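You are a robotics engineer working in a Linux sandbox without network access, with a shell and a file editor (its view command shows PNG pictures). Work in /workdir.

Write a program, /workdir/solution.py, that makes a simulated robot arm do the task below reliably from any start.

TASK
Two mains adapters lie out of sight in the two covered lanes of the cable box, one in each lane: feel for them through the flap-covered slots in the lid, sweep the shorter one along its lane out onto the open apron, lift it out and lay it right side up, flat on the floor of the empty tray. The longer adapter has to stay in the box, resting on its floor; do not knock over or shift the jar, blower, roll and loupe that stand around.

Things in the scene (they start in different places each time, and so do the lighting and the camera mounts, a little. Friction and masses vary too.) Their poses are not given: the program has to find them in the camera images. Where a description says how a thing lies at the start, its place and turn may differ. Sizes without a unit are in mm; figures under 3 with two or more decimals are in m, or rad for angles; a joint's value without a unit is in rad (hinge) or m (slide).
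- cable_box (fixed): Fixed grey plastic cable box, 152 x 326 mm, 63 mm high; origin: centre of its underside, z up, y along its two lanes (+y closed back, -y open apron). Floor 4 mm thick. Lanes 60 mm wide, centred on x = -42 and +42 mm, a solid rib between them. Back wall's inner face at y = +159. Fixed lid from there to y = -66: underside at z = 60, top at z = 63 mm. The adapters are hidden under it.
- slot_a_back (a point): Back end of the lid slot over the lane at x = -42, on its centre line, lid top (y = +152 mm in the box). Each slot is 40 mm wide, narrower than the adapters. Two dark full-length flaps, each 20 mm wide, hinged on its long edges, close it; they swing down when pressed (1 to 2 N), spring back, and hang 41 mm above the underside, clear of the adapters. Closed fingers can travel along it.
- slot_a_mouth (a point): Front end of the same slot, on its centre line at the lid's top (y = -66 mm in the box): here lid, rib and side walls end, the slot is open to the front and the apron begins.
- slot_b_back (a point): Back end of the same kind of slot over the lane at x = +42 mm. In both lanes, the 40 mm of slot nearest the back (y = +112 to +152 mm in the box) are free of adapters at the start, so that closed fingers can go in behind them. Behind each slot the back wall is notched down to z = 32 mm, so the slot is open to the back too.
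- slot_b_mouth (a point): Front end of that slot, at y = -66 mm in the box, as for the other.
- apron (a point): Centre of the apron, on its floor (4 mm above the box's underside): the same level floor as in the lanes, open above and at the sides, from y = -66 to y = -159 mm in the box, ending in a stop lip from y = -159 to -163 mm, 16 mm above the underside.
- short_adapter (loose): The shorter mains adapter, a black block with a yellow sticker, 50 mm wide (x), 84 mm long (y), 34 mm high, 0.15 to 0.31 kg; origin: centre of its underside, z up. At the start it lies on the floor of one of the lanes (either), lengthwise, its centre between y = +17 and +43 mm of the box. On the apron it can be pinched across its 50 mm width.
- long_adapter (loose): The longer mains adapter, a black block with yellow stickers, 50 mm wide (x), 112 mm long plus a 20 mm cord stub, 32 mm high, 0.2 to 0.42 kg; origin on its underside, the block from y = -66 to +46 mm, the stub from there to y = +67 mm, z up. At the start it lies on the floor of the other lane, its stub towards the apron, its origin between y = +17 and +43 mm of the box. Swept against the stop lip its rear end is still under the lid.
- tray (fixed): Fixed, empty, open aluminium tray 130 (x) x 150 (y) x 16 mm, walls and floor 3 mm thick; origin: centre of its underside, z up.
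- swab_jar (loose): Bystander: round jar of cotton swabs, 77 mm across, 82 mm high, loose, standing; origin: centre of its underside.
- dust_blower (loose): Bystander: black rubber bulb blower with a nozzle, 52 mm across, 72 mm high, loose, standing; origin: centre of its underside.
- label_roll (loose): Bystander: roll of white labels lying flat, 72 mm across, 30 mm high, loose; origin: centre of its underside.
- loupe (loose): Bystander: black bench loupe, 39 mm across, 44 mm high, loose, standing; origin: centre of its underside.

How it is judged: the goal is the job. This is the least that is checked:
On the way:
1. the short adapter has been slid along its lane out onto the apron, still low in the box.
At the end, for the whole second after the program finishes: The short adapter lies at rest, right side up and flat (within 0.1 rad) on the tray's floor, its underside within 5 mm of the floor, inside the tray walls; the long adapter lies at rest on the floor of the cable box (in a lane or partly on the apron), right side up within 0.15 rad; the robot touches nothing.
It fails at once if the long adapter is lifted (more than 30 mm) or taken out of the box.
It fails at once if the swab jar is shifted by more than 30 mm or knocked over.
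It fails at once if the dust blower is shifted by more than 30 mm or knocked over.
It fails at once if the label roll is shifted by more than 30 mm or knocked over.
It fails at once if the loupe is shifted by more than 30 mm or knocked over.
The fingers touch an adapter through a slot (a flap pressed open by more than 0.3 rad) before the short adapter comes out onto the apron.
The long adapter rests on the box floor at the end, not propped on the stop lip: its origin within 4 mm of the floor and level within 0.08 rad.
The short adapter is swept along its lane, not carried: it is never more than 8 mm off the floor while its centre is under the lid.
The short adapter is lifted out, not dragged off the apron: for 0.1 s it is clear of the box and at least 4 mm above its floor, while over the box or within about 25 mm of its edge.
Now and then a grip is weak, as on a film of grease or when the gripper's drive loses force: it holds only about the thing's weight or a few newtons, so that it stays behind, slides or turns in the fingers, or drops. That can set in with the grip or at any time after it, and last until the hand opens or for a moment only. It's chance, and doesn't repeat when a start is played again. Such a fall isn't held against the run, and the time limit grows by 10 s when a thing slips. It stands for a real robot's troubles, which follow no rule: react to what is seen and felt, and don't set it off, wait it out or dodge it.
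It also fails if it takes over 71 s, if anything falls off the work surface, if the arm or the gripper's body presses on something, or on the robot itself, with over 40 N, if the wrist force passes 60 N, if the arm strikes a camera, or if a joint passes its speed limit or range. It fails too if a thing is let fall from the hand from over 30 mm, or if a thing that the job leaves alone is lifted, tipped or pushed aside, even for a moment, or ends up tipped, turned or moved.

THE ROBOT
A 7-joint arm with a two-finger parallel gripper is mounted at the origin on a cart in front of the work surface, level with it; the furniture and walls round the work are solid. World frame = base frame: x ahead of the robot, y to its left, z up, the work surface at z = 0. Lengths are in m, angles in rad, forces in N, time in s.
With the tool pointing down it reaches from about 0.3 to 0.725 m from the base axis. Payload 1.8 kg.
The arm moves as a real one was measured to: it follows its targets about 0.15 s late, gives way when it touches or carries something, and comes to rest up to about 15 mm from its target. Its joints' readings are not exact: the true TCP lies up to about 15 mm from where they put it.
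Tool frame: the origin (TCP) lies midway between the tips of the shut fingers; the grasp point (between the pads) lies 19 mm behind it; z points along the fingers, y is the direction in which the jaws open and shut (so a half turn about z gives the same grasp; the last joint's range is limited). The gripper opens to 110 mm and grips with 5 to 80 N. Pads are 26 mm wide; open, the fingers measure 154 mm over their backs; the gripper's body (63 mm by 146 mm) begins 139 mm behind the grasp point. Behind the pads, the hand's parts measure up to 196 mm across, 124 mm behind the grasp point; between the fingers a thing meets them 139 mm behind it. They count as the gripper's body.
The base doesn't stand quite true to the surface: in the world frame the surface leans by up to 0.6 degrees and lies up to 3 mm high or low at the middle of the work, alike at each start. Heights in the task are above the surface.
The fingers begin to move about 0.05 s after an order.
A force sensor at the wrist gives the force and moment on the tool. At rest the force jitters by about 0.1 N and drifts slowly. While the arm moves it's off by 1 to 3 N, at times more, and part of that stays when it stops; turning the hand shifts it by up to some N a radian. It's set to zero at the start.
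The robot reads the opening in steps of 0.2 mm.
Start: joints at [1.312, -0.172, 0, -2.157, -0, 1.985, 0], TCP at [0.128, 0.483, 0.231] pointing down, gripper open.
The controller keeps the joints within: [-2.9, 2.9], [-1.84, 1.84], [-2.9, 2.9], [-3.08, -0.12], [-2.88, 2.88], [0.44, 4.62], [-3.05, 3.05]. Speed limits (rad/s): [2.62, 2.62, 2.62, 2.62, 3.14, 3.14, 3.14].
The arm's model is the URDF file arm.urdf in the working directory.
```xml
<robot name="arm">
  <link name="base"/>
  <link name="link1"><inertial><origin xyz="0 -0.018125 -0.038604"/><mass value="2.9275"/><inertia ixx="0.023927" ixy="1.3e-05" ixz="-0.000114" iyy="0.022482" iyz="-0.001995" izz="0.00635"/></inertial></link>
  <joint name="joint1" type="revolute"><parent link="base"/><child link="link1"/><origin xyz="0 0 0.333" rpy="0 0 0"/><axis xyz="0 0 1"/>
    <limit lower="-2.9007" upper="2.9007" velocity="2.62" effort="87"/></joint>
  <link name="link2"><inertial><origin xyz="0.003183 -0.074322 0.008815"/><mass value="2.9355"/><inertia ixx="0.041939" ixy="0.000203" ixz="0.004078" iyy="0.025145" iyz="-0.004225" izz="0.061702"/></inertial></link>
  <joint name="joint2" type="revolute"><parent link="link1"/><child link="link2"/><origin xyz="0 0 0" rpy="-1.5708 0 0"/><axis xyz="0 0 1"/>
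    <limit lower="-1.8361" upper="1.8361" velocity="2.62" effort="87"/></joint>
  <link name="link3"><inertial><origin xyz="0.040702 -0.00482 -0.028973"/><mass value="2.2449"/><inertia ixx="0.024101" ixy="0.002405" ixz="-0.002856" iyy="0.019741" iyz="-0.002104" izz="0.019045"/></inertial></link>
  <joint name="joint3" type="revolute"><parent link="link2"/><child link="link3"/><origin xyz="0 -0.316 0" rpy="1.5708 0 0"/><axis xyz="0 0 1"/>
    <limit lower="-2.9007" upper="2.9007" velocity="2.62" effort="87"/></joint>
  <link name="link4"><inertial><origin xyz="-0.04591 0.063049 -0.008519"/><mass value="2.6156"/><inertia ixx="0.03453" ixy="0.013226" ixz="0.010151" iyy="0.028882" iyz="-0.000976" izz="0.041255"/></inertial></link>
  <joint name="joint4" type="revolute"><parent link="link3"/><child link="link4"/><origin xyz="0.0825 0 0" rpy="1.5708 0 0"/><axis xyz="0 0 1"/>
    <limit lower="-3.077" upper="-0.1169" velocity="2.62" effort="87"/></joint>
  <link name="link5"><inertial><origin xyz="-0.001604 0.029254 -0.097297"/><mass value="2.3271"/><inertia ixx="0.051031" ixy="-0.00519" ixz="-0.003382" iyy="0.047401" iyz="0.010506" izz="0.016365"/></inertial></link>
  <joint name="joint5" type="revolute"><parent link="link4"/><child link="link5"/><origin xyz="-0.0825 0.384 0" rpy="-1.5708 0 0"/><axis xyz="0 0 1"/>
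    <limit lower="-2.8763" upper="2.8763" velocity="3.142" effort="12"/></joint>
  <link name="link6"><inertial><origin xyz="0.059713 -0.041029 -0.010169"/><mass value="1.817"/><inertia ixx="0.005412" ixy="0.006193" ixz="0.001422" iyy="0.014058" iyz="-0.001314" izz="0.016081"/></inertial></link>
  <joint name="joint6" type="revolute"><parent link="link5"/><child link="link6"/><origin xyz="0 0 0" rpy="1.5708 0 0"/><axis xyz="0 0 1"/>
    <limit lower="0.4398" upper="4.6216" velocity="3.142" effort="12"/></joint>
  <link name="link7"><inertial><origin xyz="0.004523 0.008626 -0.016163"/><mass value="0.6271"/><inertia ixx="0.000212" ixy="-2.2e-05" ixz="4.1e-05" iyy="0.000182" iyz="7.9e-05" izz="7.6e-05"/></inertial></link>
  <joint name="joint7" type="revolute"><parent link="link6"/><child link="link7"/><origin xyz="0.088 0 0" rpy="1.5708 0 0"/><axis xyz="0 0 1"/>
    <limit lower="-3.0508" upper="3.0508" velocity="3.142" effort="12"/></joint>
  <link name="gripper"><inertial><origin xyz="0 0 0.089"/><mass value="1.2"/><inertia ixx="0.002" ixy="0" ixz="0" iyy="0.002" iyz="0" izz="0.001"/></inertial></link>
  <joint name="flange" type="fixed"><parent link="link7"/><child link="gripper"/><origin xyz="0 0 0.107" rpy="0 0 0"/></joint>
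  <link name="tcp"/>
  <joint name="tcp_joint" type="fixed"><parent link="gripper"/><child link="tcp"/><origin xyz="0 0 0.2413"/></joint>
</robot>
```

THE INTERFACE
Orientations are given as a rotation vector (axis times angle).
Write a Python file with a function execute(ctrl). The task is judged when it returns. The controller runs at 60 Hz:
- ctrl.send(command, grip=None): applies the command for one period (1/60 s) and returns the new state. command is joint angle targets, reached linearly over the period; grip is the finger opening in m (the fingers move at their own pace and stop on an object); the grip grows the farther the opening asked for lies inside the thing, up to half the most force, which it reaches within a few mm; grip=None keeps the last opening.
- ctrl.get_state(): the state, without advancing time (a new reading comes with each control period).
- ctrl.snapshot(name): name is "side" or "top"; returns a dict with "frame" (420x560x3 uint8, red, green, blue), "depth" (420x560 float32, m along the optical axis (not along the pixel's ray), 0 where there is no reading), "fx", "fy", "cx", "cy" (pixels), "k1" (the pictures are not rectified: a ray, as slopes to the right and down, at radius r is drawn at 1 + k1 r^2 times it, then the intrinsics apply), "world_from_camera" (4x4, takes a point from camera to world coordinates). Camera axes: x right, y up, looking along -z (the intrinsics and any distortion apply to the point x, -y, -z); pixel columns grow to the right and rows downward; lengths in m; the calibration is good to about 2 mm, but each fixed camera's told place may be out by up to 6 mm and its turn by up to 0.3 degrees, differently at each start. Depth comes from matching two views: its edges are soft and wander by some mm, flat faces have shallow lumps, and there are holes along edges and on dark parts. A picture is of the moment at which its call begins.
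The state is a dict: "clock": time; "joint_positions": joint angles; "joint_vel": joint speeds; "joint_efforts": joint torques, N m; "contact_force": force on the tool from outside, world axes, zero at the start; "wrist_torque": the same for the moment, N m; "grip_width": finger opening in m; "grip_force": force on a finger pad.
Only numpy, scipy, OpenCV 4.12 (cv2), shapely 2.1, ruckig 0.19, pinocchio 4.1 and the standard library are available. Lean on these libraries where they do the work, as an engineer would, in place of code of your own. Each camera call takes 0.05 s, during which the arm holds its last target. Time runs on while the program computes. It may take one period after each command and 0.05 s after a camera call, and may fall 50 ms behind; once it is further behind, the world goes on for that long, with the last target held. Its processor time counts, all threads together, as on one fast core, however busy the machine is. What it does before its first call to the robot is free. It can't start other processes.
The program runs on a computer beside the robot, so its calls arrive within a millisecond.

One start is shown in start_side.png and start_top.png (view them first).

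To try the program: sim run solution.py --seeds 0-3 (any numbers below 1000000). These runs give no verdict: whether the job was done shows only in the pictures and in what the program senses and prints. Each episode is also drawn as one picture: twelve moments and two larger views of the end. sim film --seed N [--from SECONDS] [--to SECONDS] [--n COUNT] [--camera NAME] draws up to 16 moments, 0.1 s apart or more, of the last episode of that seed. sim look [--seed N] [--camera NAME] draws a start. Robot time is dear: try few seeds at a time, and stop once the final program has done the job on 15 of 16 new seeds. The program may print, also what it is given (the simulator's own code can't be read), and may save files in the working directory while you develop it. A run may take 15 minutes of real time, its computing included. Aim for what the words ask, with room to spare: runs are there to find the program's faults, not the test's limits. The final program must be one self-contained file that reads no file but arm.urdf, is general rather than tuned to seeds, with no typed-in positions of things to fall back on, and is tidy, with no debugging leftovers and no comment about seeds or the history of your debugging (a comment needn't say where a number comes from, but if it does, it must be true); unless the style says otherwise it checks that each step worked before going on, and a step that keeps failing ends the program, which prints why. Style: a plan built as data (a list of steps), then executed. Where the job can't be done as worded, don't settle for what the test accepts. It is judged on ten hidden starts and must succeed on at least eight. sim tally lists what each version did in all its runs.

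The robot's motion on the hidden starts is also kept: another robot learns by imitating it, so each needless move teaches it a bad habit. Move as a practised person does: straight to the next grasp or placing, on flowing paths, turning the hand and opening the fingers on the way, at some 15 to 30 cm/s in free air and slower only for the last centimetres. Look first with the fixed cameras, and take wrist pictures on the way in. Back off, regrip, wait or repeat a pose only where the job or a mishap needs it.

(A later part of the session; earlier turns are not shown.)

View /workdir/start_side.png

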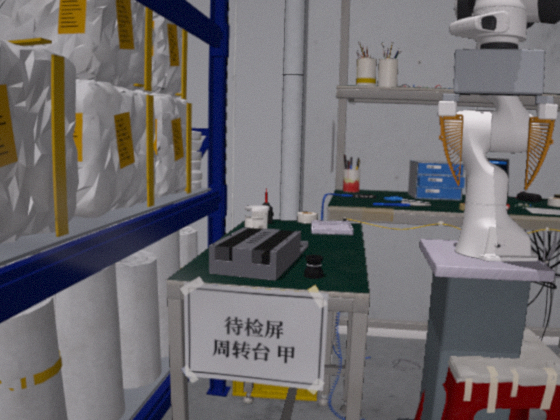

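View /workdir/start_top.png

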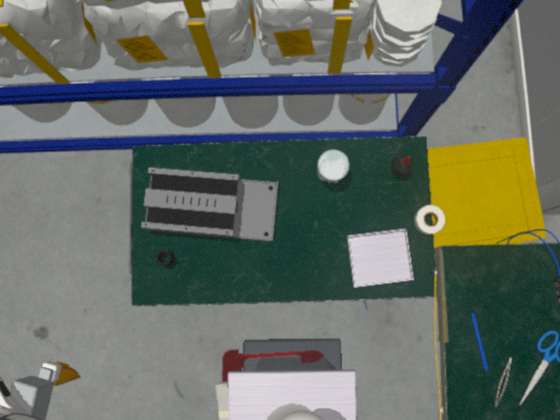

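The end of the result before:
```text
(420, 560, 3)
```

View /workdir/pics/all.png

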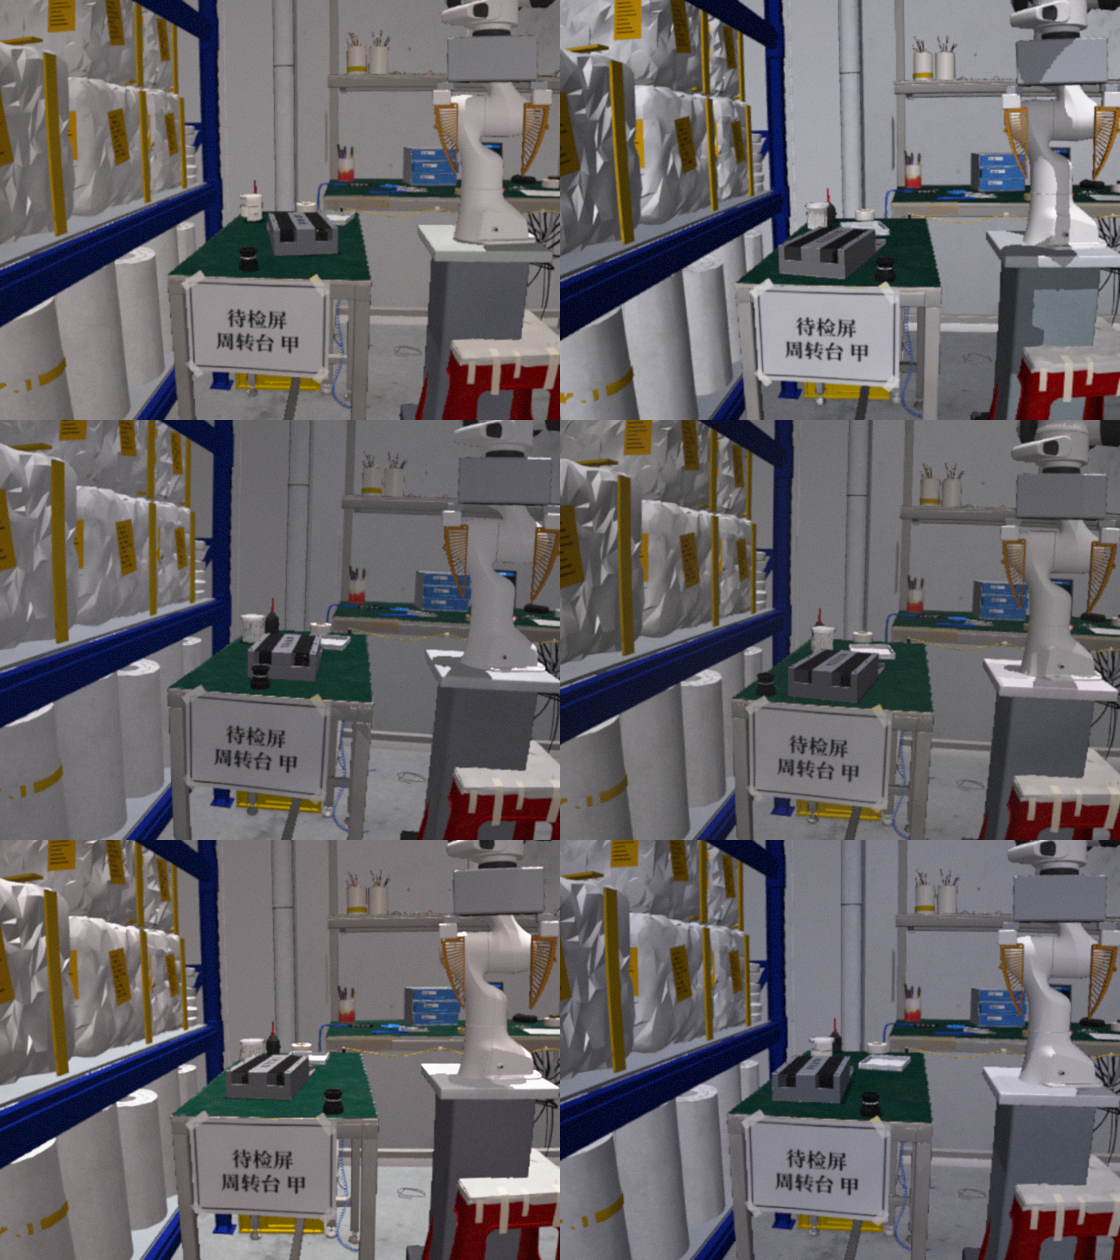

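```bash
cd /workdir; mkdir -p dev; for s in 1 2 3 4 5 6 7 8 9 10 11 12; do sim look --seed $s --camera top >/dev/null; done; ls pics; cat > dev/grab.py <<'E'
import pickle,time,os,numpy as np
def execute(ctrl):
    d={n:[ctrl.snapshot(n) for _ in range(3)] for n in ('top','side')}
    d['state']=ctrl.get_state()
    k=len([f for f in os.listdir('/workdir/dev') if f.startswith('snap')])
    pickle.dump(d,open(f'/workdir/dev/snap_{time.time_ns()}.pkl','wb'))
    for n in ('top','side'): print({k:v for k,v in d[n][0].items() if k not in('frame','depth')})
    print(d['state'])
E
sim run dev/grab.py --seeds 0-3; ls dev
```

```text
all.png
look_1.png
look_10.png
look_11.png
look_12.png
look_13.png
look_14.png
look_15.png
look_16.png
look_17.png
look_18.png
look_2.png
look_3.png
look_4.png
look_5.png
look_6.png
look_7.png
look_8.png
look_9.png
seed 0: ran (1.6 s)
  peaks (forces smoothed over 0.04 s; joint_speed as a share of its limit): {'wrist_N': 0.04, 'joint_speed': 0.0}
  printed:
    {'fx': 549.2461245047311, 'fy': 549.2461245047311, 'cx': 281.13926292213625, 'cy': 211.02137656711733, 'k1': -0.12182416292555537, 'world_from_camera': array([[ 0.00263378,  0.98977251, -0.14263042,  0.36762005],
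           [-0.99999163,  0.00216029, -0.00347445,  0.01819736],
           [-0.00313079,  0.14263838,  0.98976992,  1.37181506],
           [ 0.        ,  0.        ,  0.        ,  1.        ]])}
    {'fx': 473.18054250252254, 'fy': 473.18054250252254, 'cx': 288.3502182504159, 'cy': 212.68202570846603, 'k1': -0.1540533757794519, 'world_from_camera': array([[-0.99000209,  0.00627128, -0.1409132 ,  0.34926367],
           [-0.14013462, -0.15752401,  0.9775216 ,  1.30125912],
           [-0.0160669 ,  0.98749524,  0.15682792,  0.27842636],
           [ 0.        ,  0.        ,  0.        ,  1.        ]])}
    {'clock': 0.3, 'joint_positions': array([ 1.31200071e+00, -1.67714890e-01, -1.85861542e-06, -2.15610194e+00,
           -5.79924521e-06,  1.98538665e+00, -6.36000732e-06]), 'joint_vel': array([ 4.47543816e-04, -1.41605836e-03, -2.34973069e-04,  8.63586543e-04,
            2.44335595e-04,  2.52028831e-05,  7.70301031e-04]), 'joint_efforts': array([-1.22740465e-02, -2.82460907e+01, -1.56622335e-01,  2.55064732e+01,
            7.33288961e-01,  2.66673793e+00, -6.65830086e-02]), 'contact_force': array([-0.04704205,  0.00689281, -0.05816341]), 'wrist_torque': array([ 0.00462606, -0.00983725,  0.00434125]), 'grip_force': 0.0, 'grip_width': 0.11046600000000001}
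seed 1: ran (1.6 s)
  peaks (forces smoothed over 0.04 s; joint_speed as a share of its limit): {'wrist_N': 0.04, 'joint_speed': 0.0}
  printed:
    {'fx': 549.2461245047311, 'fy': 549.2461245047311, 'cx': 281.13926292213625, 'cy': 211.02137656711733, 'k1': -0.12182416292555537, 'world_from_camera': array([[-1.91930570e-02,  9.92799838e-01, -1.18237507e-01,
             3.67401812e-01],
           [-9.99815452e-01, -1.91564849e-02,  1.44590255e-03,
             7.53015881e-03],
           [-8.29523201e-04,  1.18243438e-01,  9.92984291e-01,
             1.36727566e+00],
           [ 0.00000000e+00,  0.00000000e+00,  0.00000000e+00,
             1.00000000e+00]])}
    {'fx': 473.18054250252254, 'fy': 473.18054250252254, 'cx': 288.3502182504159, 'cy': 212.68202570846603, 'k1': -0.1540533757794519, 'world_from_camera': array([[-0.9923461 ,  0.01228552, -0.12287508,  0.36681749],
           [-0.12308126, -0.17906946,  0.97610713,  1.30613026],
           [-0.01001119,  0.98375972,  0.179211  ,  0.30167604],
           [ 0.        ,  0.        ,  0.        ,  1.        ]])}
    {'clock': 0.3, 'joint_positions': array([ 1.31199575e+00, -1.67733290e-01,  4.96492771e-07, -2.15611040e+00,
           -1.03221916e-05,  1.98538856e+00,  1.16410298e-05]), 'joint_vel': array([-0.00058451,  0.00031843,  0.00019878,  0.00014941,  0.00050033,
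            0.00108624, -0.00067057]), 'joint_efforts': array([-1.36722107e-05, -2.82540448e+01, -1.47802156e-01,  2.54944641e+01,
            7.34180873e-01,  2.66902934e+00, -5.98556010e-02]), 'contact_force': array([-0.05178308, -0.03066004, -0.03440621]), 'wrist_torque': array([-0.00589818, -0.01339045,  0.01395197]), 'grip_force': 0.0, 'grip_width': 0.11046600000000001}
seed 2: ran (1.6 s)
  peaks (forces smoothed over 0.04 s; joint_speed as a share of its limit): {'wrist_N': 0.04, 'joint_speed': 0.0}
  printed:
    {'fx': 549.2461245047311, 'fy': 549.2461245047311, 'cx': 281.13926292213625, 'cy': 211.02137656711733, 'k1': -0.12182416292555537, 'world_from_camera': array([[-2.91883323e-02,  9.89896758e-01, -1.38753200e-01,
             3.53638360e-01],
           [-9.99500797e-01, -3.05827702e-02, -7.92791580e-03,
            -1.43978785e-04],
           [-1.20912754e-02,  1.38452532e-01,  9.90295258e-01,
             1.39608836e+00],
           [ 0.00000000e+00,  0.00000000e+00,  0.00000000e+00,
             1.00000000e+00]])}
    {'fx': 473.18054250252254, 'fy': 473.18054250252254, 'cx': 288.3502182504159, 'cy': 212.68202570846603, 'k1': -0.1540533757794519, 'world_from_camera': array([[-0.989838  , -0.00261547, -0.14217555,  0.3719026 ],
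           [-0.13967814, -0.16956648,  0.97557021,  1.30110314],
           [-0.02665978,  0.98551528,  0.16747802,  0.29674321],
           [ 0.        ,  0.        ,  0.        ,  1.        ]])}
    {'clock': 0.3, 'joint_positions': array([ 1.31199202e+00, -1.67720295e-01,  3.30044634e-06, -2.15610406e+00,
           -2.65916891e-06,  1.98537769e+00,  5.63055661e-06]), 'joint_vel': array([ 7.05886280e-05,  2.70435312e-04,  8.16766987e-04,  2.15594416e-04,
            1.93467925e-04,  5.86875321e-04, -4.02215750e-04]), 'joint_efforts': array([-4.35186229e-04, -2.82481336e+01, -1.60708952e-01,  2.54869225e+01,
            7.55017641e-01,  2.66954474e+00, -6.32020720e-02]), 'contact_force': array([ 0.0533856 , -0.06745515, -0.04798857]), 'wrist_torque': array([ 0.00470909,  0.00542816, -0.00471624]), 'grip_force': 0.0, 'grip_width': 0.11046600000000001}
seed 3: ran (1.6 s)
  peaks (forces smoothed over 0.04 s; joint_speed as a share of its limit): {'wrist_N': 0.04, 'joint_speed': 0.0}
  printed:
    {'fx': 549.2461245047311, 'fy': 549.2461245047311, 'cx': 281.13926292213625, 'cy': 211.02137656711733, 'k1': -0.12182416292555537, 'world_from_camera': array([[-1.24159221e-02,  9.92004869e-01, -1.25587355e-01,
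             3.68894895e-01],
           [-9.99878457e-01, -1.35014638e-02, -7.79620513e-03,
            -5.43781641e-04],
           [-9.42948658e-03,  1.25475294e-01,  9.92051932e-01,
             1.39102183e+00],
           [ 0.00000000e+00,  0.00000000e+00,  0.00000000e+00,
             1.00000000e+00]])}
    {'fx': 473.18054250252254, 'fy': 473.18054250252254, 'cx': 288.3502182504159, 'cy': 212.68202570846603, 'k1': -0.1540533757794519, 'world_from_camera': array([[-0.98727529,  0.05145407, -0.15046586,  0.34885929],
           [-0.15703704, -0.16649056,  0.97345789,  1.29866365],
           [ 0.02503723,  0.98469964,  0.17245221,  0.29339876],
           [ 0.        ,  0.        ,  0.        ,  1.        ]])}
    {'clock': 0.3, 'joint_positions': array([ 1.31199693e+00, -1.67708862e-01, -9.02334047e-06, -2.15610774e+00,
            1.10896684e-06,  1.98538598e+00, -2.22100306e-06]), 'joint_vel': array([ 0.00028472,  0.00071089, -0.0008179 , -0.0006824 , -0.00114413,
           -0.00076811, -0.00042566]), 'joint_efforts': array([-3.75954576e-03, -2.82503071e+01, -1.83459201e-01,  2.54954225e+01,
            7.47793675e-01,  2.68010014e+00, -5.24572012e-02]), 'contact_force': array([-0.02210462,  0.04846424, -0.0689997 ]), 'wrist_torque': array([ 0.0142603 , -0.00206818, -0.01035009]), 'grip_force': 0.0, 'grip_width': 0.11046600000000001}
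4 run
grab.py
snap_1799216944920065114.pkl
snap_1799216947697873037.pkl
snap_1799216947774176070.pkl
snap_1799216948271248392.pkl
```

```bash
cd /workdir; python3 -c "
import cv2,numpy as np
a=[cv2.imread(f'pics/look_{i}.png')[100:340,90:490] for i in range(7,19)]
cv2.imwrite('pics/all.png',np.vstack([np.hstack(a[i:i+3]) for i in (0,3,6,9)]))"
cat > dev/v.py <<'E'
import pickle,glob,cv2,numpy as np
def cloud(s):
    h,w=s['depth'].shape
    u,v=np.meshgrid(np.arange(w),np.arange(h))
    xd=(u-s['cx'])/s['fx'];yd=(v-s['cy'])/s['fy'];x,y=xd,yd
    for _ in range(10):
        f=1+s['k1']*(x*x+y*y);x,y=xd/f,yd/f
    d=s['depth'];P=np.stack([x*d,-y*d,-d],-1);T=s['world_from_camera']
    return P@T[:3,:3].T+T[:3,3]
if __name__=='__main__':
  rows=[]
  for f in sorted(glob.glob('dev/snap*'))[:2]:
    d=pickle.load(open(f,'rb'));s=d['top'][0];P=cloud(s)
    z=cv2.applyColorMap(np.clip((P[...,2]+.02)/.11*255,0,255).astype('u1'),cv2.COLORMAP_TURBO);z[s['depth']==0]=0
    c=lambda a:cv2.resize(a[120:320,110:460],None,fx=2.6,fy=2.6,interpolation=cv2.INTER_NEAREST)
    rows.append(np.hstack([c(s['frame'][...,::-1]),c(z)]))
    print(np.std(d['top'][1]['depth'][260:290,200:330]-s['depth'][260:290,200:330]),P[260:290,200:330,2].std(),P[260:290,200:330,2].mean())
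  cv2.imwrite('pics/v.png',np.vstack(rows))
E
python3 dev/v.py
```

View /workdir/pics/all.png

View /workdir/pics/v.png

```text
0.1624999 0.14796586726842606 0.01863715826652195
0.13271283 0.0966957668475264 0.015011079292488369
```

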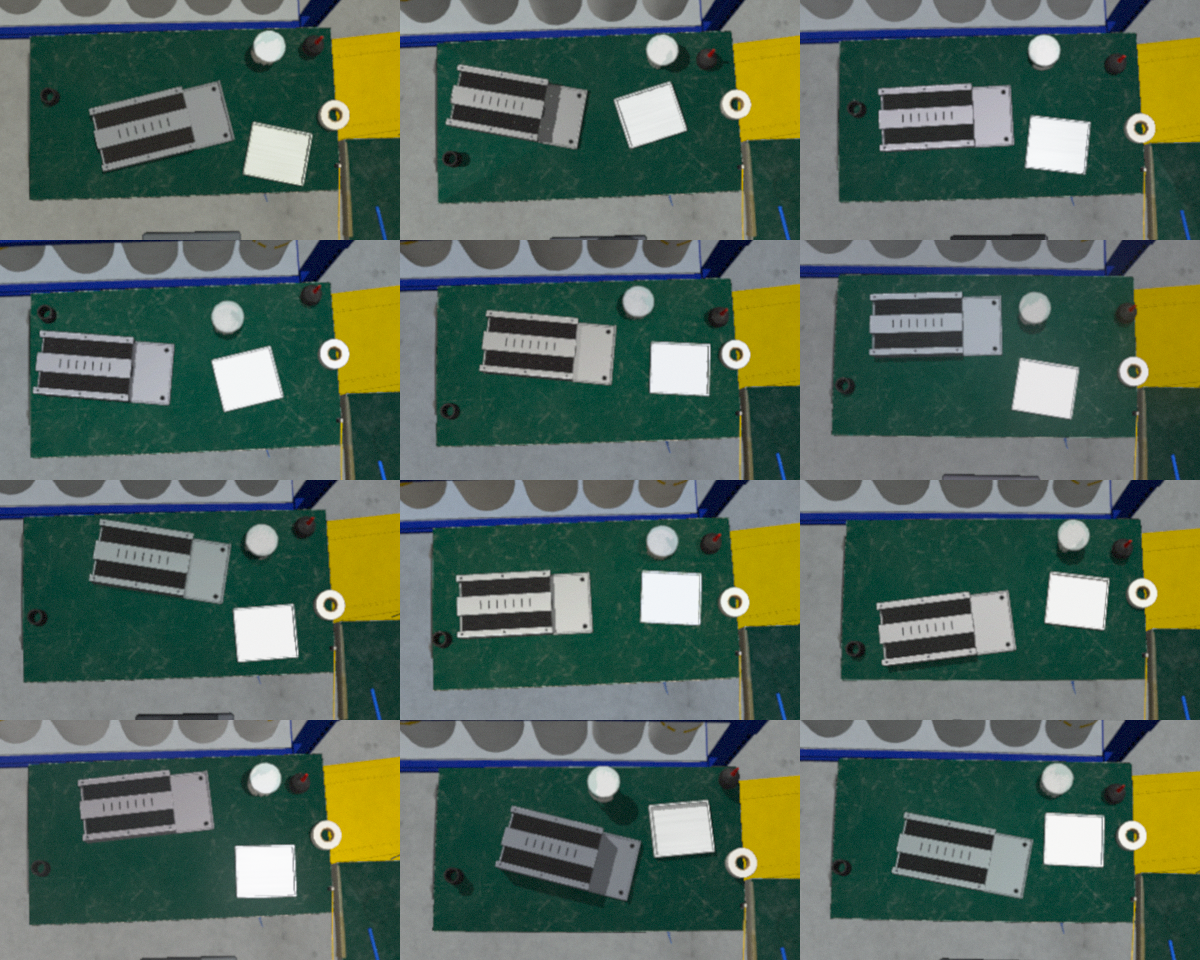

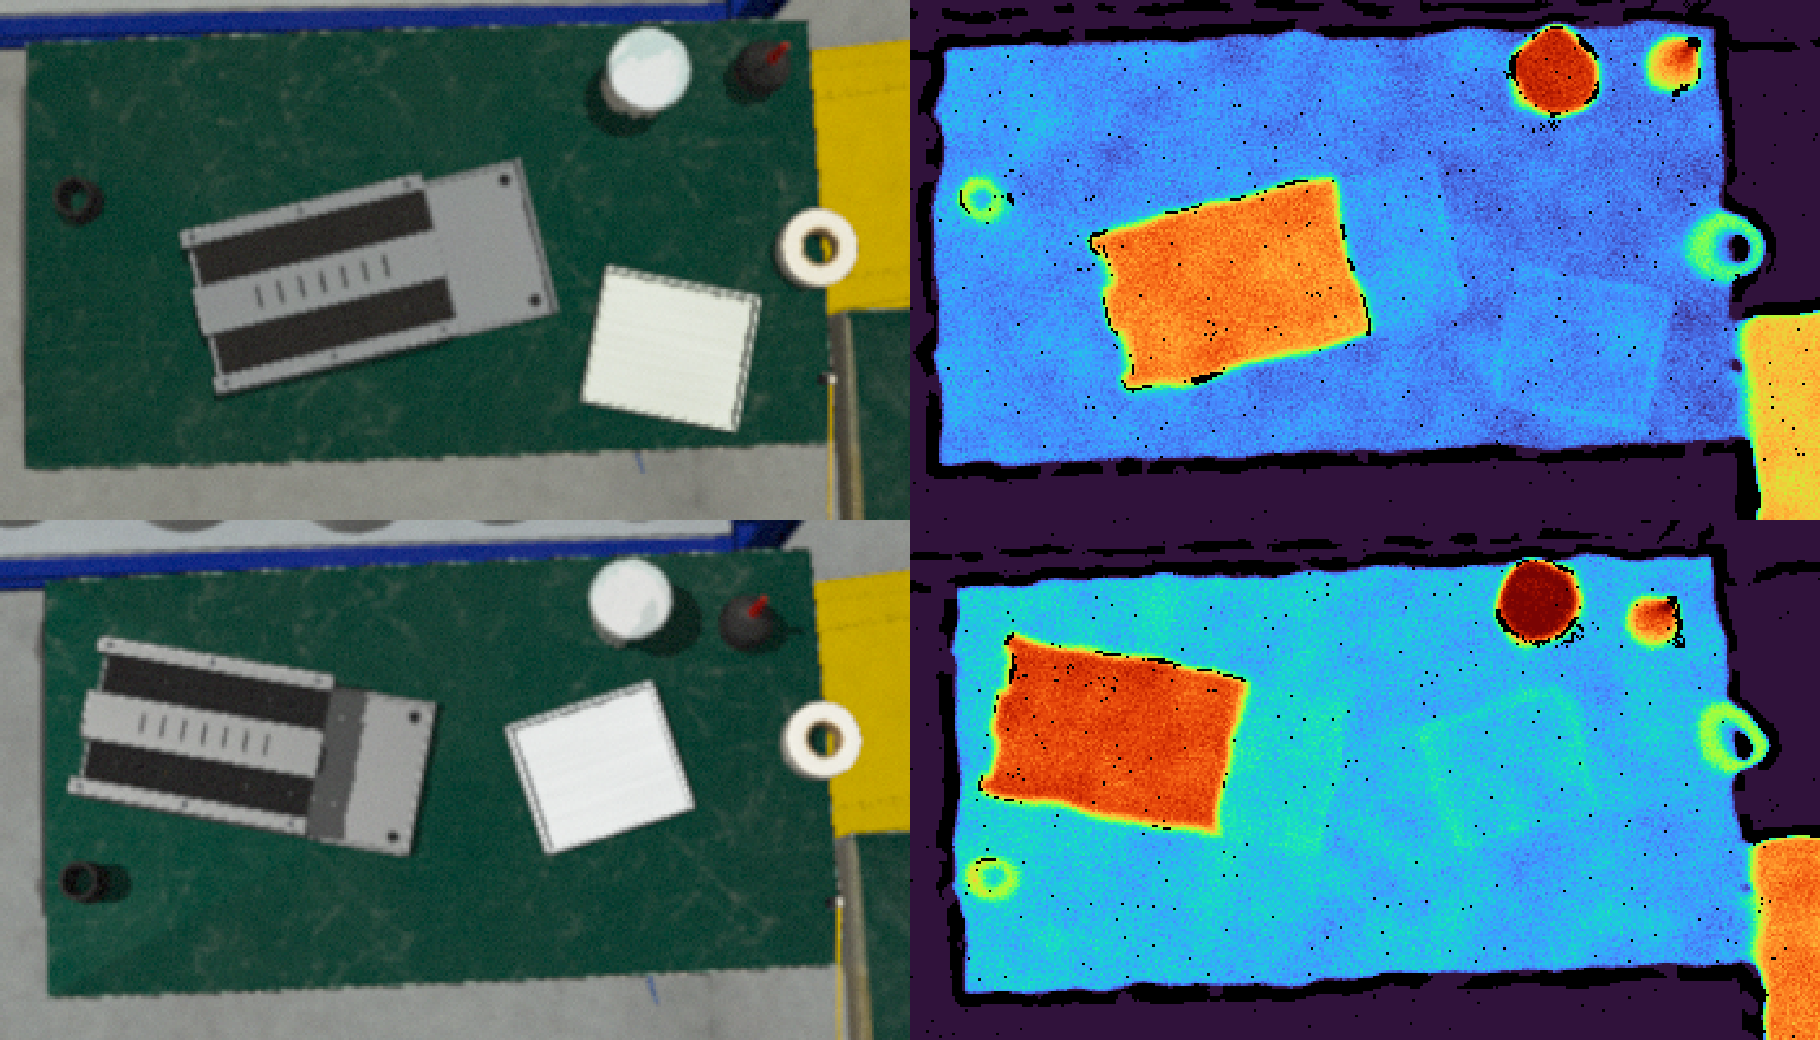

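```bash
cd /workdir; cat > dev/v2.py <<'E'
import pickle,glob,cv2,numpy as np
from v import cloud
rows=[]
for f in sorted(glob.glob('dev/snap*')):
    d=pickle.load(open(f,'rb'));s=d['side'][0];P=cloud(s)
    z=cv2.applyColorMap(np.clip((P[...,1]-.35)/.25*255,0,255).astype('u1'),cv2.COLORMAP_TURBO);z[s['depth']==0]=0
    c=lambda a:cv2.resize(a[20:200,410:560],None,fx=5,fy=5,interpolation=cv2.INTER_CUBIC)
    rows.append(np.hstack([c(s['frame'][...,::-1]),c(z)]))
    for t in d['top'][:2]:
        P=cloud(t);im=t['frame'].astype(int);m=(im[...,1]>1.8*im[...,0])&(im[...,1]>im[...,2])&(abs(P[...,2])<.02)&(P[...,0]>.35)
        A=np.c_[P[m][:,0]-.55,P[m][:,1],np.ones(m.sum())];print(np.linalg.lstsq(A,P[m][:,2])[0],np.percentile(P[m][:,:2],[.5,99.5],axis=0).ravel())
cv2.imwrite('pics/v.png',rows[1])
E
python3 dev/v2.py
```

View /workdir/pics/v.png

```text
[ 0.0001628   0.00871505 -0.00136932] [ 0.3513939  -0.35432384  0.73464186  0.41019961]
[ 8.73711197e-05  8.84427204e-03 -1.22491512e-03] [ 0.35135591 -0.35407254  0.73450482  0.41085318]
[0.00157542 0.00721113 0.00785596] [ 0.35131507 -0.35977944  0.74224039  0.40537533]
[-0.00047875  0.00786104  0.00779009] [ 0.35131543 -0.35922568  0.7427126   0.4058097 ]
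[-0.00229421  0.00066188  0.00305217] [ 0.35144194 -0.36663059  0.73850185  0.3996742 ]
[-0.00202187  0.00095238  0.00303653] [ 0.35140584 -0.36661654  0.73810267  0.39973002]
[-0.00242717  0.00583366  0.00436336] [ 0.35049792 -0.36022835  0.74190281  0.40402268]
[-0.00117566  0.00706362  0.00428582] [ 0.35050775 -0.36056069  0.74108633  0.40369787]
```

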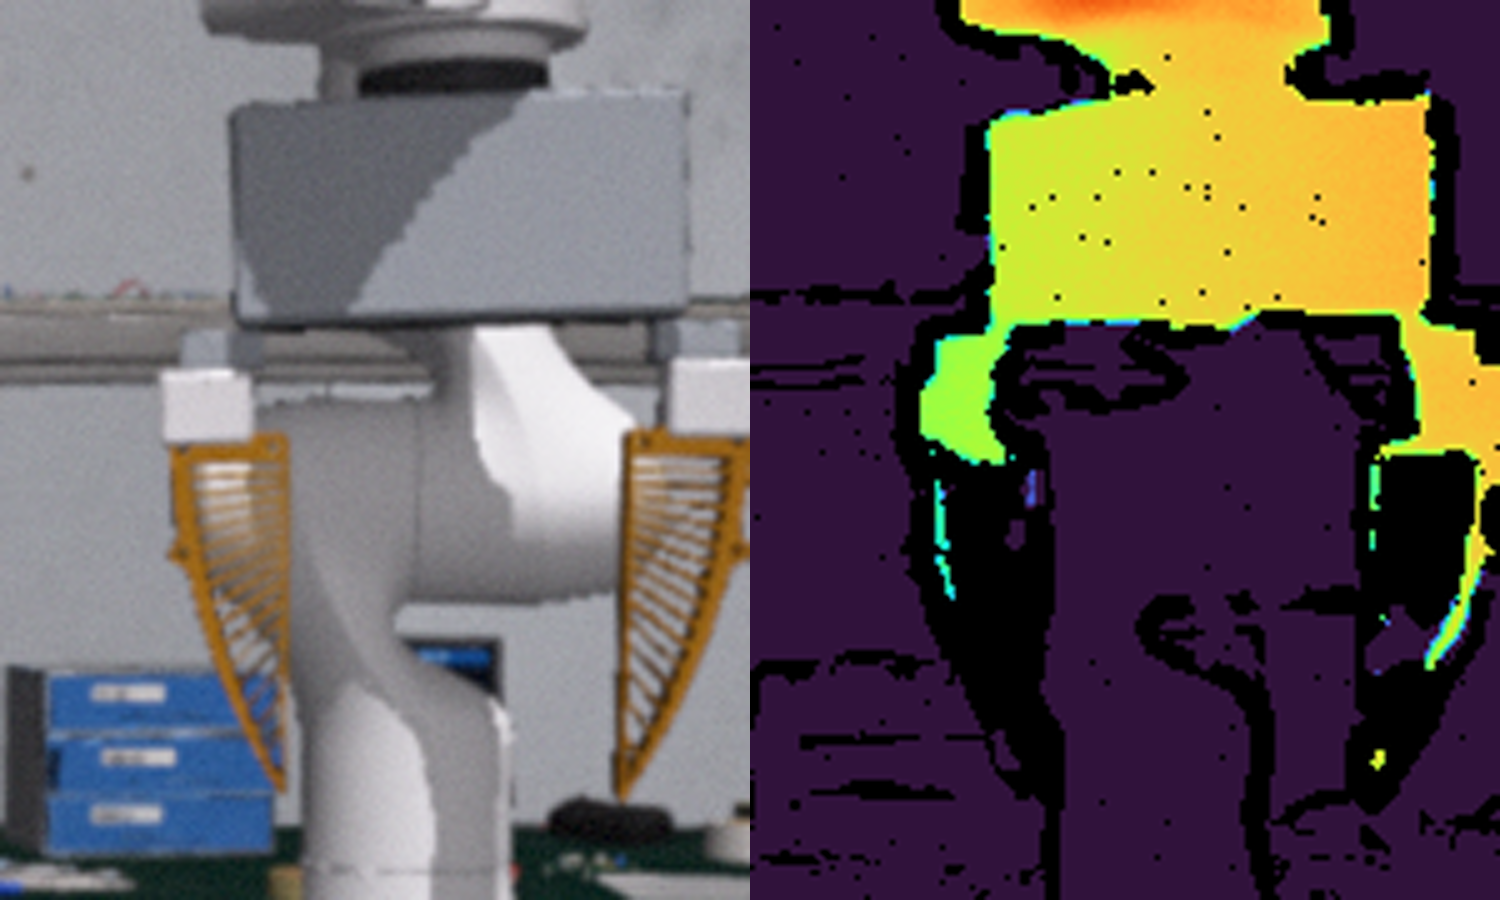

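```bash
cd /workdir; cat > dev/lib.py <<'E'
import cv2, numpy as np, pinocchio as pin
from scipy.ndimage import map_coordinates
from scipy.optimize import minimize
cv2.setNumThreads(1)
DT=1/60
def rot_z(a):
    c,s=np.cos(a),np.sin(a); return np.array([[c,-s,0],[s,c,0],[0,0,1.]])
class Frame:
    def __init__(s,origin,yaw): s.origin=np.array(origin,float); s.yaw=yaw; s.R=rot_z(yaw)
    def world(s,p): return np.asarray(p,float)@s.R.T+s.origin
    def local(s,p): return (np.asarray(p,float)-s.origin)@s.R
class View:
    def __init__(s,shot):
        s.rgb=shot['frame']; s.depth=shot['depth']; s.grey=cv2.cvtColor(s.rgb,cv2.COLOR_RGB2GRAY).astype(np.float32)
        s.K=np.array([[shot['fx'],0,shot['cx']],[0,shot['fy'],shot['cy']],[0,0,1.]]); s.k1=shot['k1']
        T=np.asarray(shot['world_from_camera']); s.R=T[:3,:3]*[1,-1,-1]; s.eye=T[:3,3]
    def project(s,p):
        c=(p-s.eye)@s.R; n=c[...,:2]/c[...,2:]
        return n*(1+s.k1*(n*n).sum(-1,keepdims=True))*np.diag(s.K)[:2]+s.K[:2,2]
    def rays(s,uv):
        n=cv2.undistortPoints(np.asarray(uv,np.float64).reshape(-1,1,2),s.K,np.array([s.k1,0,0,0])).reshape(-1,2)
        return np.c_[n,np.ones(len(n))]@s.R.T
    def cloud(s):
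        h,w=s.depth.shape
        return s.eye+s.rays(np.dstack(np.meshgrid(np.arange(w),np.arange(h)))).reshape(h,w,3)*s.depth[...,None]
    def sample(s,img,p):
        uv=s.project(p); return map_coordinates(img,[uv[...,1],uv[...,0]],order=1,mode='nearest')
def fit_edges(view,img,frame,edges,h=.002):
    pts=np.vstack([np.linspace(a,b,n) for a,b,_,n in edges]); nor=np.vstack([np.tile(d,(n,1)) for _,_,d,n in edges])
    def mk(v): return Frame(frame.origin+[v[0]*1e-3,v[1]*1e-3,0],frame.yaw+v[2]*1e-2)
    x=np.zeros(3)
    for k in (2.5,1):
        off=np.array([.5,1,1.5])[:,None,None]*h*k*nor
        def cost(v):
            f=mk(v); return -(view.sample(img,f.world(pts+off))-view.sample(img,f.world(pts-off))).mean()
        r=minimize(cost,x,method='Nelder-Mead',options=dict(initial_simplex=x+np.vstack([np.zeros(3),k*np.eye(3)]),xatol=.05,fatol=.01)); x=r.x
    return mk(x),-r.fun
def slot_edges():
    E=[];z=.063
    for x in(-.042,.042):
        for s in(-1,1): E.append(((x+s*.02,-.058,z),(x+s*.02,.144,z),(s,0,0),30))
        E.append(((x-.014,-.066,z),(x+.014,-.066,z),(0,-1,0),12)); E.append(((x-.014,.152,z),(x+.014,.152,z),(0,1,0),12))
    return E
def find(view):
    P=view.cloud(); rgb=view.rgb.astype(np.float32)
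    ok=(view.depth>0)&(P[...,0]>.25)&(P[...,0]<.8)&(abs(P[...,1])<.55)
    green=rgb[...,1]>1.5*rgb[...,0]
    z0=np.median(P[...,2][ok&green&(abs(P[...,2])<.03)]); H=P[...,2]-z0
    def blob(m,size):
        m=cv2.morphologyEx(m.astype('u1'),cv2.MORPH_CLOSE,np.ones((3,3)));m=cv2.morphologyEx(m,cv2.MORPH_OPEN,np.ones((5,5)))
        best=[]
        for c in cv2.findContours(m,cv2.RETR_EXTERNAL,cv2.CHAIN_APPROX_NONE)[0]:
            r=view.rays(c); p=view.eye+r*((size[2]-view.eye[2])/r[:,2:])
            (x,y),(w,l),a=cv2.minAreaRect(p[:,:2].astype('f4'))
            if w>l: w,l,a=l,w,a+90
            best.append((abs(w-size[0])+abs(l-size[1]),x,y,np.radians(a)))
        return min(best)
    e,x,y,a=blob(ok&(H>.04)&(H<.085),(.152,.229,.063))
    c=[Frame(np.array([x,y,0])-rot_z(b)@[0,.0485,0],b) for b in(a,a+np.pi)]
    ap=np.array([[u,v,.004] for u in np.linspace(-.06,.06,7) for v in np.linspace(-.15,-.08,7)])
    grey=(~green&ok&(abs(H)<.02)).astype('f4')
    box=max(c,key=lambda f:view.sample(grey,f.world(ap)).mean())
    box2,sc=fit_edges(view,view.grey,box,slot_edges())
    print('box',e,box2.origin-box.origin,box2.origin,(box2.yaw+np.pi)%(2*np.pi)-np.pi,sc)
    L=box2.local(P); out=(abs(L[...,0])>.082)|(abs(L[...,1])>.169)
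    e,x,y,a=blob(ok&out&~green&(abs(H)<.022)&(view.grey>70),(.13,.15,.012))
    print('tray',e,x,y,a)
    return box2,Frame((x,y,0),a)
DOWN=np.diag([1.,-1,-1])
class Kin:
    def __init__(s):
        s.m=pin.buildModelFromUrdf('arm.urdf'); s.d=s.m.createData(); s.f=s.m.getFrameId('tcp')
    def fk(s,q):
        pin.framesForwardKinematics(s.m,s.d,q); return s.d.oMf[s.f].copy()
    def ik(s,p,yaw,q):
        q=q.copy();R=rot_z(yaw)@DOWN
        for _ in range(20):
            T=s.fk(q); e=np.r_[p-T.translation,pin.log3(R@T.rotation.T)]
            if np.abs(e).max()<1e-6:break
            J=pin.computeFrameJacobian(s.m,s.d,q,s.f,pin.LOCAL_WORLD_ALIGNED); i=[0,1,3,4,5,6]
            q[i]+=np.linalg.solve(J[:,i].T@J[:,i]+1e-6*np.eye(6),J[:,i].T@e)
        return q
E
cat > dev/t1.py <<'E'
import pickle,glob,time
from lib import *
rows=[]
for f in sorted(glob.glob('dev/snap*')):
    d=pickle.load(open(f,'rb'))
    for s in d['top']:
        t=time.time();v=View(s);box,tray=find(v);print(time.time()-t)
    im=cv2.resize(v.rgb[...,::-1],None,fx=3,fy=3,interpolation=cv2.INTER_CUBIC)
    for a,b,_,n in slot_edges():
        for u in v.project(box.world(np.linspace(a,b,n//3))): cv2.circle(im,tuple(np.round(u*3+1).astype(int)),1,(0,0,255),-1)
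    for u in v.project(tray.world([[x,y,.016] for x in(-.065,.065) for y in(-.075,.075)])): cv2.circle(im,tuple(np.round(u*3+1).astype(int)),2,(0,0,255),-1)
    rows.append(im[390:930,360:1320])
    for vv in (v,View(d['side'][0])):
        P=vv.cloud()[vv.depth>0]; m=(abs(P[:,1])<.4)&(P[:,0]>.65)&(P[:,0]<1)
        print([ (z,round(float(np.percentile(P[k,0],.5)),3)) for z in np.arange(.1,.9,.1).round(1) if (k:=m&(P[:,2]>z)&(P[:,2]<z+.1)).any()])
cv2.imwrite('pics/v.png',np.vstack([np.hstack(rows[:2]),np.hstack(rows[2:4])]))
E
python3 dev/t1.py
```

View /workdir/pics/v.png

```text
box 0.005089161038398737 [0.00181057 0.0028628  0.        ] [0.49456368 0.07752643 0.        ] 0.22312033493288608 59.97786331176758
tray 0.011815981268882753 0.4192492663860321 -0.2061448097229004 2.923643411561289
0.22610783576965332
box 0.005139716386795057 [0.00033748 0.00027947 0.        ] [0.49456326 0.07753422 0.        ] 0.22321533010933603 59.98194122314453
tray 0.011697099804878236 0.4192555546760559 -0.20611651241779327 2.923643411561289
0.14514541625976562
box 0.006513886570930494 [0.00052429 0.00146886 0.        ] [0.49455816 0.07758129 0.        ] 0.22330504311761068 60.09666061401367
tray 0.011710376739501954 0.41927361488342285 -0.20615357160568237 2.923643411561289
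0.16945767402648926
[(np.float64(0.1), 0.84), (np.float64(0.2), 0.838), (np.float64(0.3), 0.837), (np.float64(0.4), 0.834)]
[(np.float64(0.1), 0.848), (np.float64(0.2), 0.843), (np.float64(0.3), 0.844), (np.float64(0.4), 0.844), (np.float64(0.5), 0.847), (np.float64(0.6), 0.838), (np.float64(0.7), 0.842)]
box 0.00425927066802978 [0.00071449 0.00013839 0.        ] [0.56130013 0.19507965 0.        ] -0.20580616595661638 63.54298400878906
tray 0.016306073665618898 0.5346500873565674 -0.13794748485088348 0.2799730986834728
0.13285326957702637
box 0.010950532793998713 [0.00147686 0.00137856 0.        ] [0.56130638 0.19506862 0.        ] -0.20520758114993853 63.33713150024414
tray 0.016978622674942018 0.5343810319900513 -0.13801448047161102 0.27888894244845835
0.13440489768981934
box 0.007196095824241633 [0.00145314 0.00123027 0.        ] [0.56126116 0.19510453 0.        ] -0.20595761169471416 63.43898010253906
tray 0.016463444828987123 0.5347967147827148 -0.13798297941684723 0.27801259600225414
0.14156389236450195
[(np.float64(0.1), 0.846), (np.float64(0.2), 0.842), (np.float64(0.3), 0.846), (np.float64(0.4), 0.842), (np.float64(0.5), 0.841)]
[(np.float64(0.1), 0.856), (np.float64(0.2), 0.854), (np.float64(0.3), 0.854), (np.float64(0.4), 0.853), (np.float64(0.5), 0.85), (np.float64(0.6), 0.848), (np.float64(0.7), 0.853)]
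box 0.001795328736305224 [ 1.63726755e-03 -2.81176057e-05  0.00000000e+00] [0.52762899 0.12137875 0.        ] 0.04157722998811719 75.99980163574219
tray 0.01578155279159546 0.456946462392807 -0.15570583939552307 3.0164939903346837
0.1418149471282959
box 0.003195849299430842 [0.00012673 0.00049227 0.        ] [0.52763278 0.12135238 0.        ] 0.041678861318059646 76.11060333251953
tray 0.015573145151138307 0.4569680690765381 -0.15576839447021484 3.01531514207816
0.12961530685424805
box 0.0018260451555252022 [0.00198185 0.00033426 0.        ] [0.52763574 0.12140397 0.        ] 0.0413289216947077 76.03868103027344
tray 0.015560702681541444 0.45699092745780945 -0.15581956505775452 3.0155139470535346
0.15398025512695312
[(np.float64(0.1), 0.843), (np.float64(0.2), 0.844), (np.float64(0.3), 0.845), (np.float64(0.4), 0.844), (np.float64(0.5), 0.843)]
[(np.float64(0.1), 0.841), (np.float64(0.2), 0.844), (np.float64(0.3), 0.847), (np.float64(0.4), 0.843), (np.float64(0.5), 0.843), (np.float64(0.6), 0.836), (np.float64(0.7), 0.833)]
box 0.0039972635507583565 [0.00160117 0.00025822 0.        ] [0.55778989 0.2001323  0.        ] 0.05357289736998316 54.08028793334961
tray 0.01651719331741333 0.44798967242240906 -0.09158287942409515 0.27582266199312516
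0.1318671703338623
box 0.005778707981109632 [0.0013716  0.00112199 0.        ] [0.55778715 0.20014136 0.        ] 0.05356713593647733 54.369651794433594
tray 0.017209307551383973 0.448324978351593 -0.09146838635206223 0.27632781371764276
0.14493846893310547
box 0.005587738990783686 [0.0012326  0.00039148 0.        ] [0.55775459 0.20013467 0.        ] 0.0537090670317637 54.14218521118164
tray 0.01751110076904297 0.44816359877586365 -0.09153300523757935 0.276031487112101
0.1584937572479248
[(np.float64(0.1), 0.839), (np.float64(0.2), 0.847), (np.float64(0.3), 0.844), (np.float64(0.4), 0.843), (np.float64(0.5), 0.843)]
[(np.float64(0.1), 0.845), (np.float64(0.2), 0.845), (np.float64(0.3), 0.849), (np.float64(0.4), 0.845), (np.float64(0.5), 0.845), (np.float64(0.6), 0.84), (np.float64(0.7), 0.846)]
```

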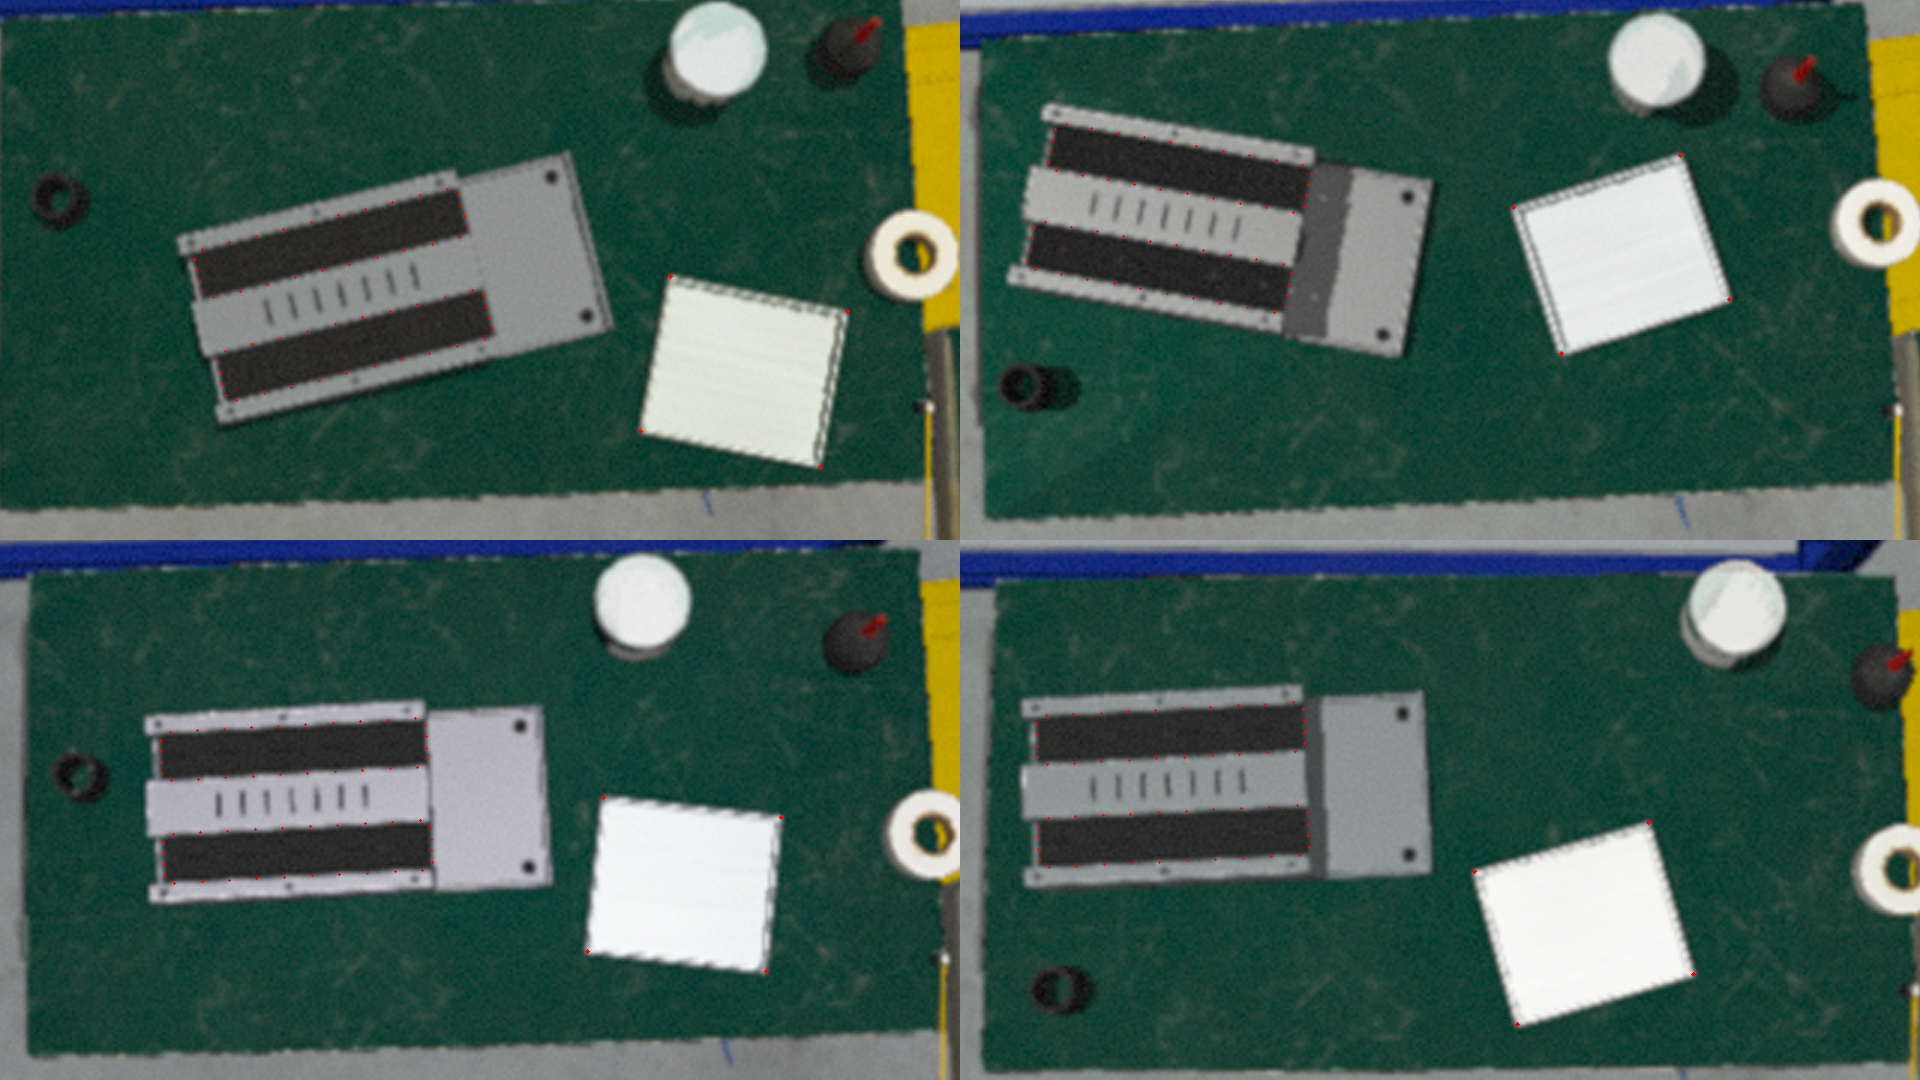

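```bash
cd /workdir; cat dev/lib.py > dev/e1.py; cat >> dev/e1.py <<'E'
import pickle,time
def execute(ctrl):
    K=Kin(); top=ctrl.snapshot('top'); side=ctrl.snapshot('side'); box,tray=find(View(top))
    st=ctrl.get_state(); q=st['joint_positions'].copy(); T=K.fk(q); cur=np.r_[T.translation,np.arctan2(T.rotation[1,0],T.rotation[0,0])]
    log=[];shots=[(top,side,st)]
    yaw=(box.yaw+np.pi)%(2*np.pi)-np.pi
    def step(x,g):
        nonlocal q
        q=K.ik(x[:3],x[3],q); s=ctrl.send(q,g); log.append((x.copy(),q.copy(),s)); return s
    def move(p,y,T,g,hold=.7):
        nonlocal cur
        goal=np.r_[box.world(p),y]
        for u in np.linspace(0,1,int(T*60)): step(cur+(goal-cur)*u**3*(10-15*u+6*u*u),g)
        cur=goal
        for _ in range(int(hold*60)): s=step(cur,g)
        shots.append((ctrl.snapshot('top'),ctrl.snapshot('side'),s))
        print((box.local(K.fk(s['joint_positions']).translation)-p)*1e3,(s['joint_positions']-q).round(4),s['contact_force'].round(2),s['grip_width'])
    move([-.042,.135,.095],yaw,2.5,0)
    move([.042,.135,.095],yaw,1,0)
    move([.042,-.06,.095],yaw,3,0)
    move([.042,-.117,.095],yaw+np.pi/2,1.5,.08)
    pickle.dump(dict(log=log,shots=shots,box=(box.origin,yaw)),open(f'dev/e1_{box.origin[0]:.3f}.pkl','wb'))
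E
sim run dev/e1.py --seeds 0-2; ls dev pics
```

```text
seed 0: ran (12.75 s, 0.15 s of it while the program computed)
  peaks (forces smoothed over 0.04 s; joint_speed as a share of its limit): {'wrist_N': 0.97, 'joint_speed': 0.65}
  printed:
    box 0.0039972635507583565 [0.00160117 0.00025822 0.        ] [0.55778989 0.2001323  0.        ] 0.05357289736998316 54.08028793334961
    tray 0.01651719331741333 0.44798967242240906 -0.09158287942409515 0.27582266199312516
    [-3.69347848 -3.41624312 -1.94238045] [ 0.0159 -0.0053 -0.0165 -0.0117  0.     -0.0002 -0.0223] [ 0.98 -0.97 -0.11] 0.000513
    [ 2.88450316  0.92189176 -3.18099583] [ 0.0149 -0.0069 -0.0149 -0.0247  0.      0.0379  0.0175] [ 0.78 -1.18 -0.06] 0.000513
    [ 0.11052471 -0.26633653 -4.4038118 ] [ 0.0155  0.0267 -0.0149  0.0332  0.     -0.0304  0.0184] [ 0.87 -1.08 -0.  ] 0.000513
    [-1.39103652 -0.54708295 -4.70838352] [ 0.0144  0.0268 -0.0141  0.0333  0.     -0.0349  0.0178] [-0.43  0.15 -0.03] 0.080028
seed 1: ran (12.65 s, 0.05 s of it while the program computed)
  peaks (forces smoothed over 0.04 s; joint_speed as a share of its limit): {'wrist_N': 0.98, 'joint_speed': 0.65}
  printed:
    box 0.005089161038398737 [0.00181057 0.0028628  0.        ] [0.49456368 0.07752643 0.        ] 0.22312033493288608 59.97786331176758
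    tray 0.011815981268882753 0.4192492663860321 -0.2061448097229004 2.923643411561289
    [-6.65329569 -1.15953118 -1.50034466] [ 0.0171 -0.005  -0.0175 -0.0068  0.     -0.0118 -0.0224] [-0.89 -0.12  0.05] 0.000513
    [ 3.77011733  1.17556096 -4.2586333 ] [ 0.0184  0.0011 -0.0168 -0.0165  0.      0.0379  0.0106] [-0.87  0.    0.12] 0.000513
    [ 2.52495618 -0.01314228 -4.62864238] [ 0.0182  0.0035 -0.0167 -0.0124  0.      0.029   0.0184] [-0.81  0.09  0.03] 0.000513
    [ 0.60500056  0.11281884 -2.89420654] [ 0.0167 -0.0074 -0.0154 -0.023   0.      0.0323  0.0184] [ 0.39  0.39 -0.02] 0.080028
seed 2: ran (12.67 s, 0.07 s of it while the program computed)
  peaks (forces smoothed over 0.04 s; joint_speed as a share of its limit): {'wrist_N': 1.03, 'joint_speed': 0.64}
  printed:
    box 0.00425927066802978 [0.00071449 0.00013839 0.        ] [0.56130013 0.19507965 0.        ] -0.20580616595661638 63.54298400878906
    tray 0.016306073665618898 0.5346500873565674 -0.13794748485088348 0.2799730986834728
    [-0.06303239 -1.90283486 -2.48492221] [ 0.0162 -0.0064 -0.0172 -0.0183  0.      0.0182 -0.0221] [-0.31 -0.18 -0.05] 0.000513
    [ 2.46486517  1.15458809 -2.97153815] [ 0.014  -0.009  -0.0145 -0.0274  0.      0.0378  0.0171] [-0.34 -0.26 -0.08] 0.000513
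    [-0.15189073 -0.13056267 -4.34266592] [ 0.0155  0.026  -0.0145  0.0317  0.     -0.03    0.0186] [-0.33 -0.17 -0.06] 0.000513
    [-1.38281699 -0.70886606 -4.49049795] [ 0.0146  0.0257 -0.014   0.0306  0.     -0.0332  0.0178] [ 0.17 -0.17 -0.03] 0.080028
seed 0 drawn, picture: /workdir/pics/film_7_0.png
seed 1 drawn, picture: /workdir/pics/film_7_1.png
seed 2 drawn, picture: /workdir/pics/film_7_2.png
3 run
dev:
e1.py
e1_0.495.pkl
e1_0.558.pkl
e1_0.561.pkl
grab.py
lib.py
snap_1799216944920065114.pkl
snap_1799216947697873037.pkl
snap_1799216947774176070.pkl
snap_1799216948271248392.pkl
t1.py
v.py
v2.py

pics:
all.png
film_7_0.png
film_7_1.png
film_7_2.png
look_1.png
look_10.png
look_11.png
look_12.png
look_13.png
look_14.png
look_15.png
look_16.png
look_17.png
look_18.png
look_2.png
look_3.png
look_4.png
look_5.png
look_6.png
look_7.png
look_8.png
look_9.png
v.png
```

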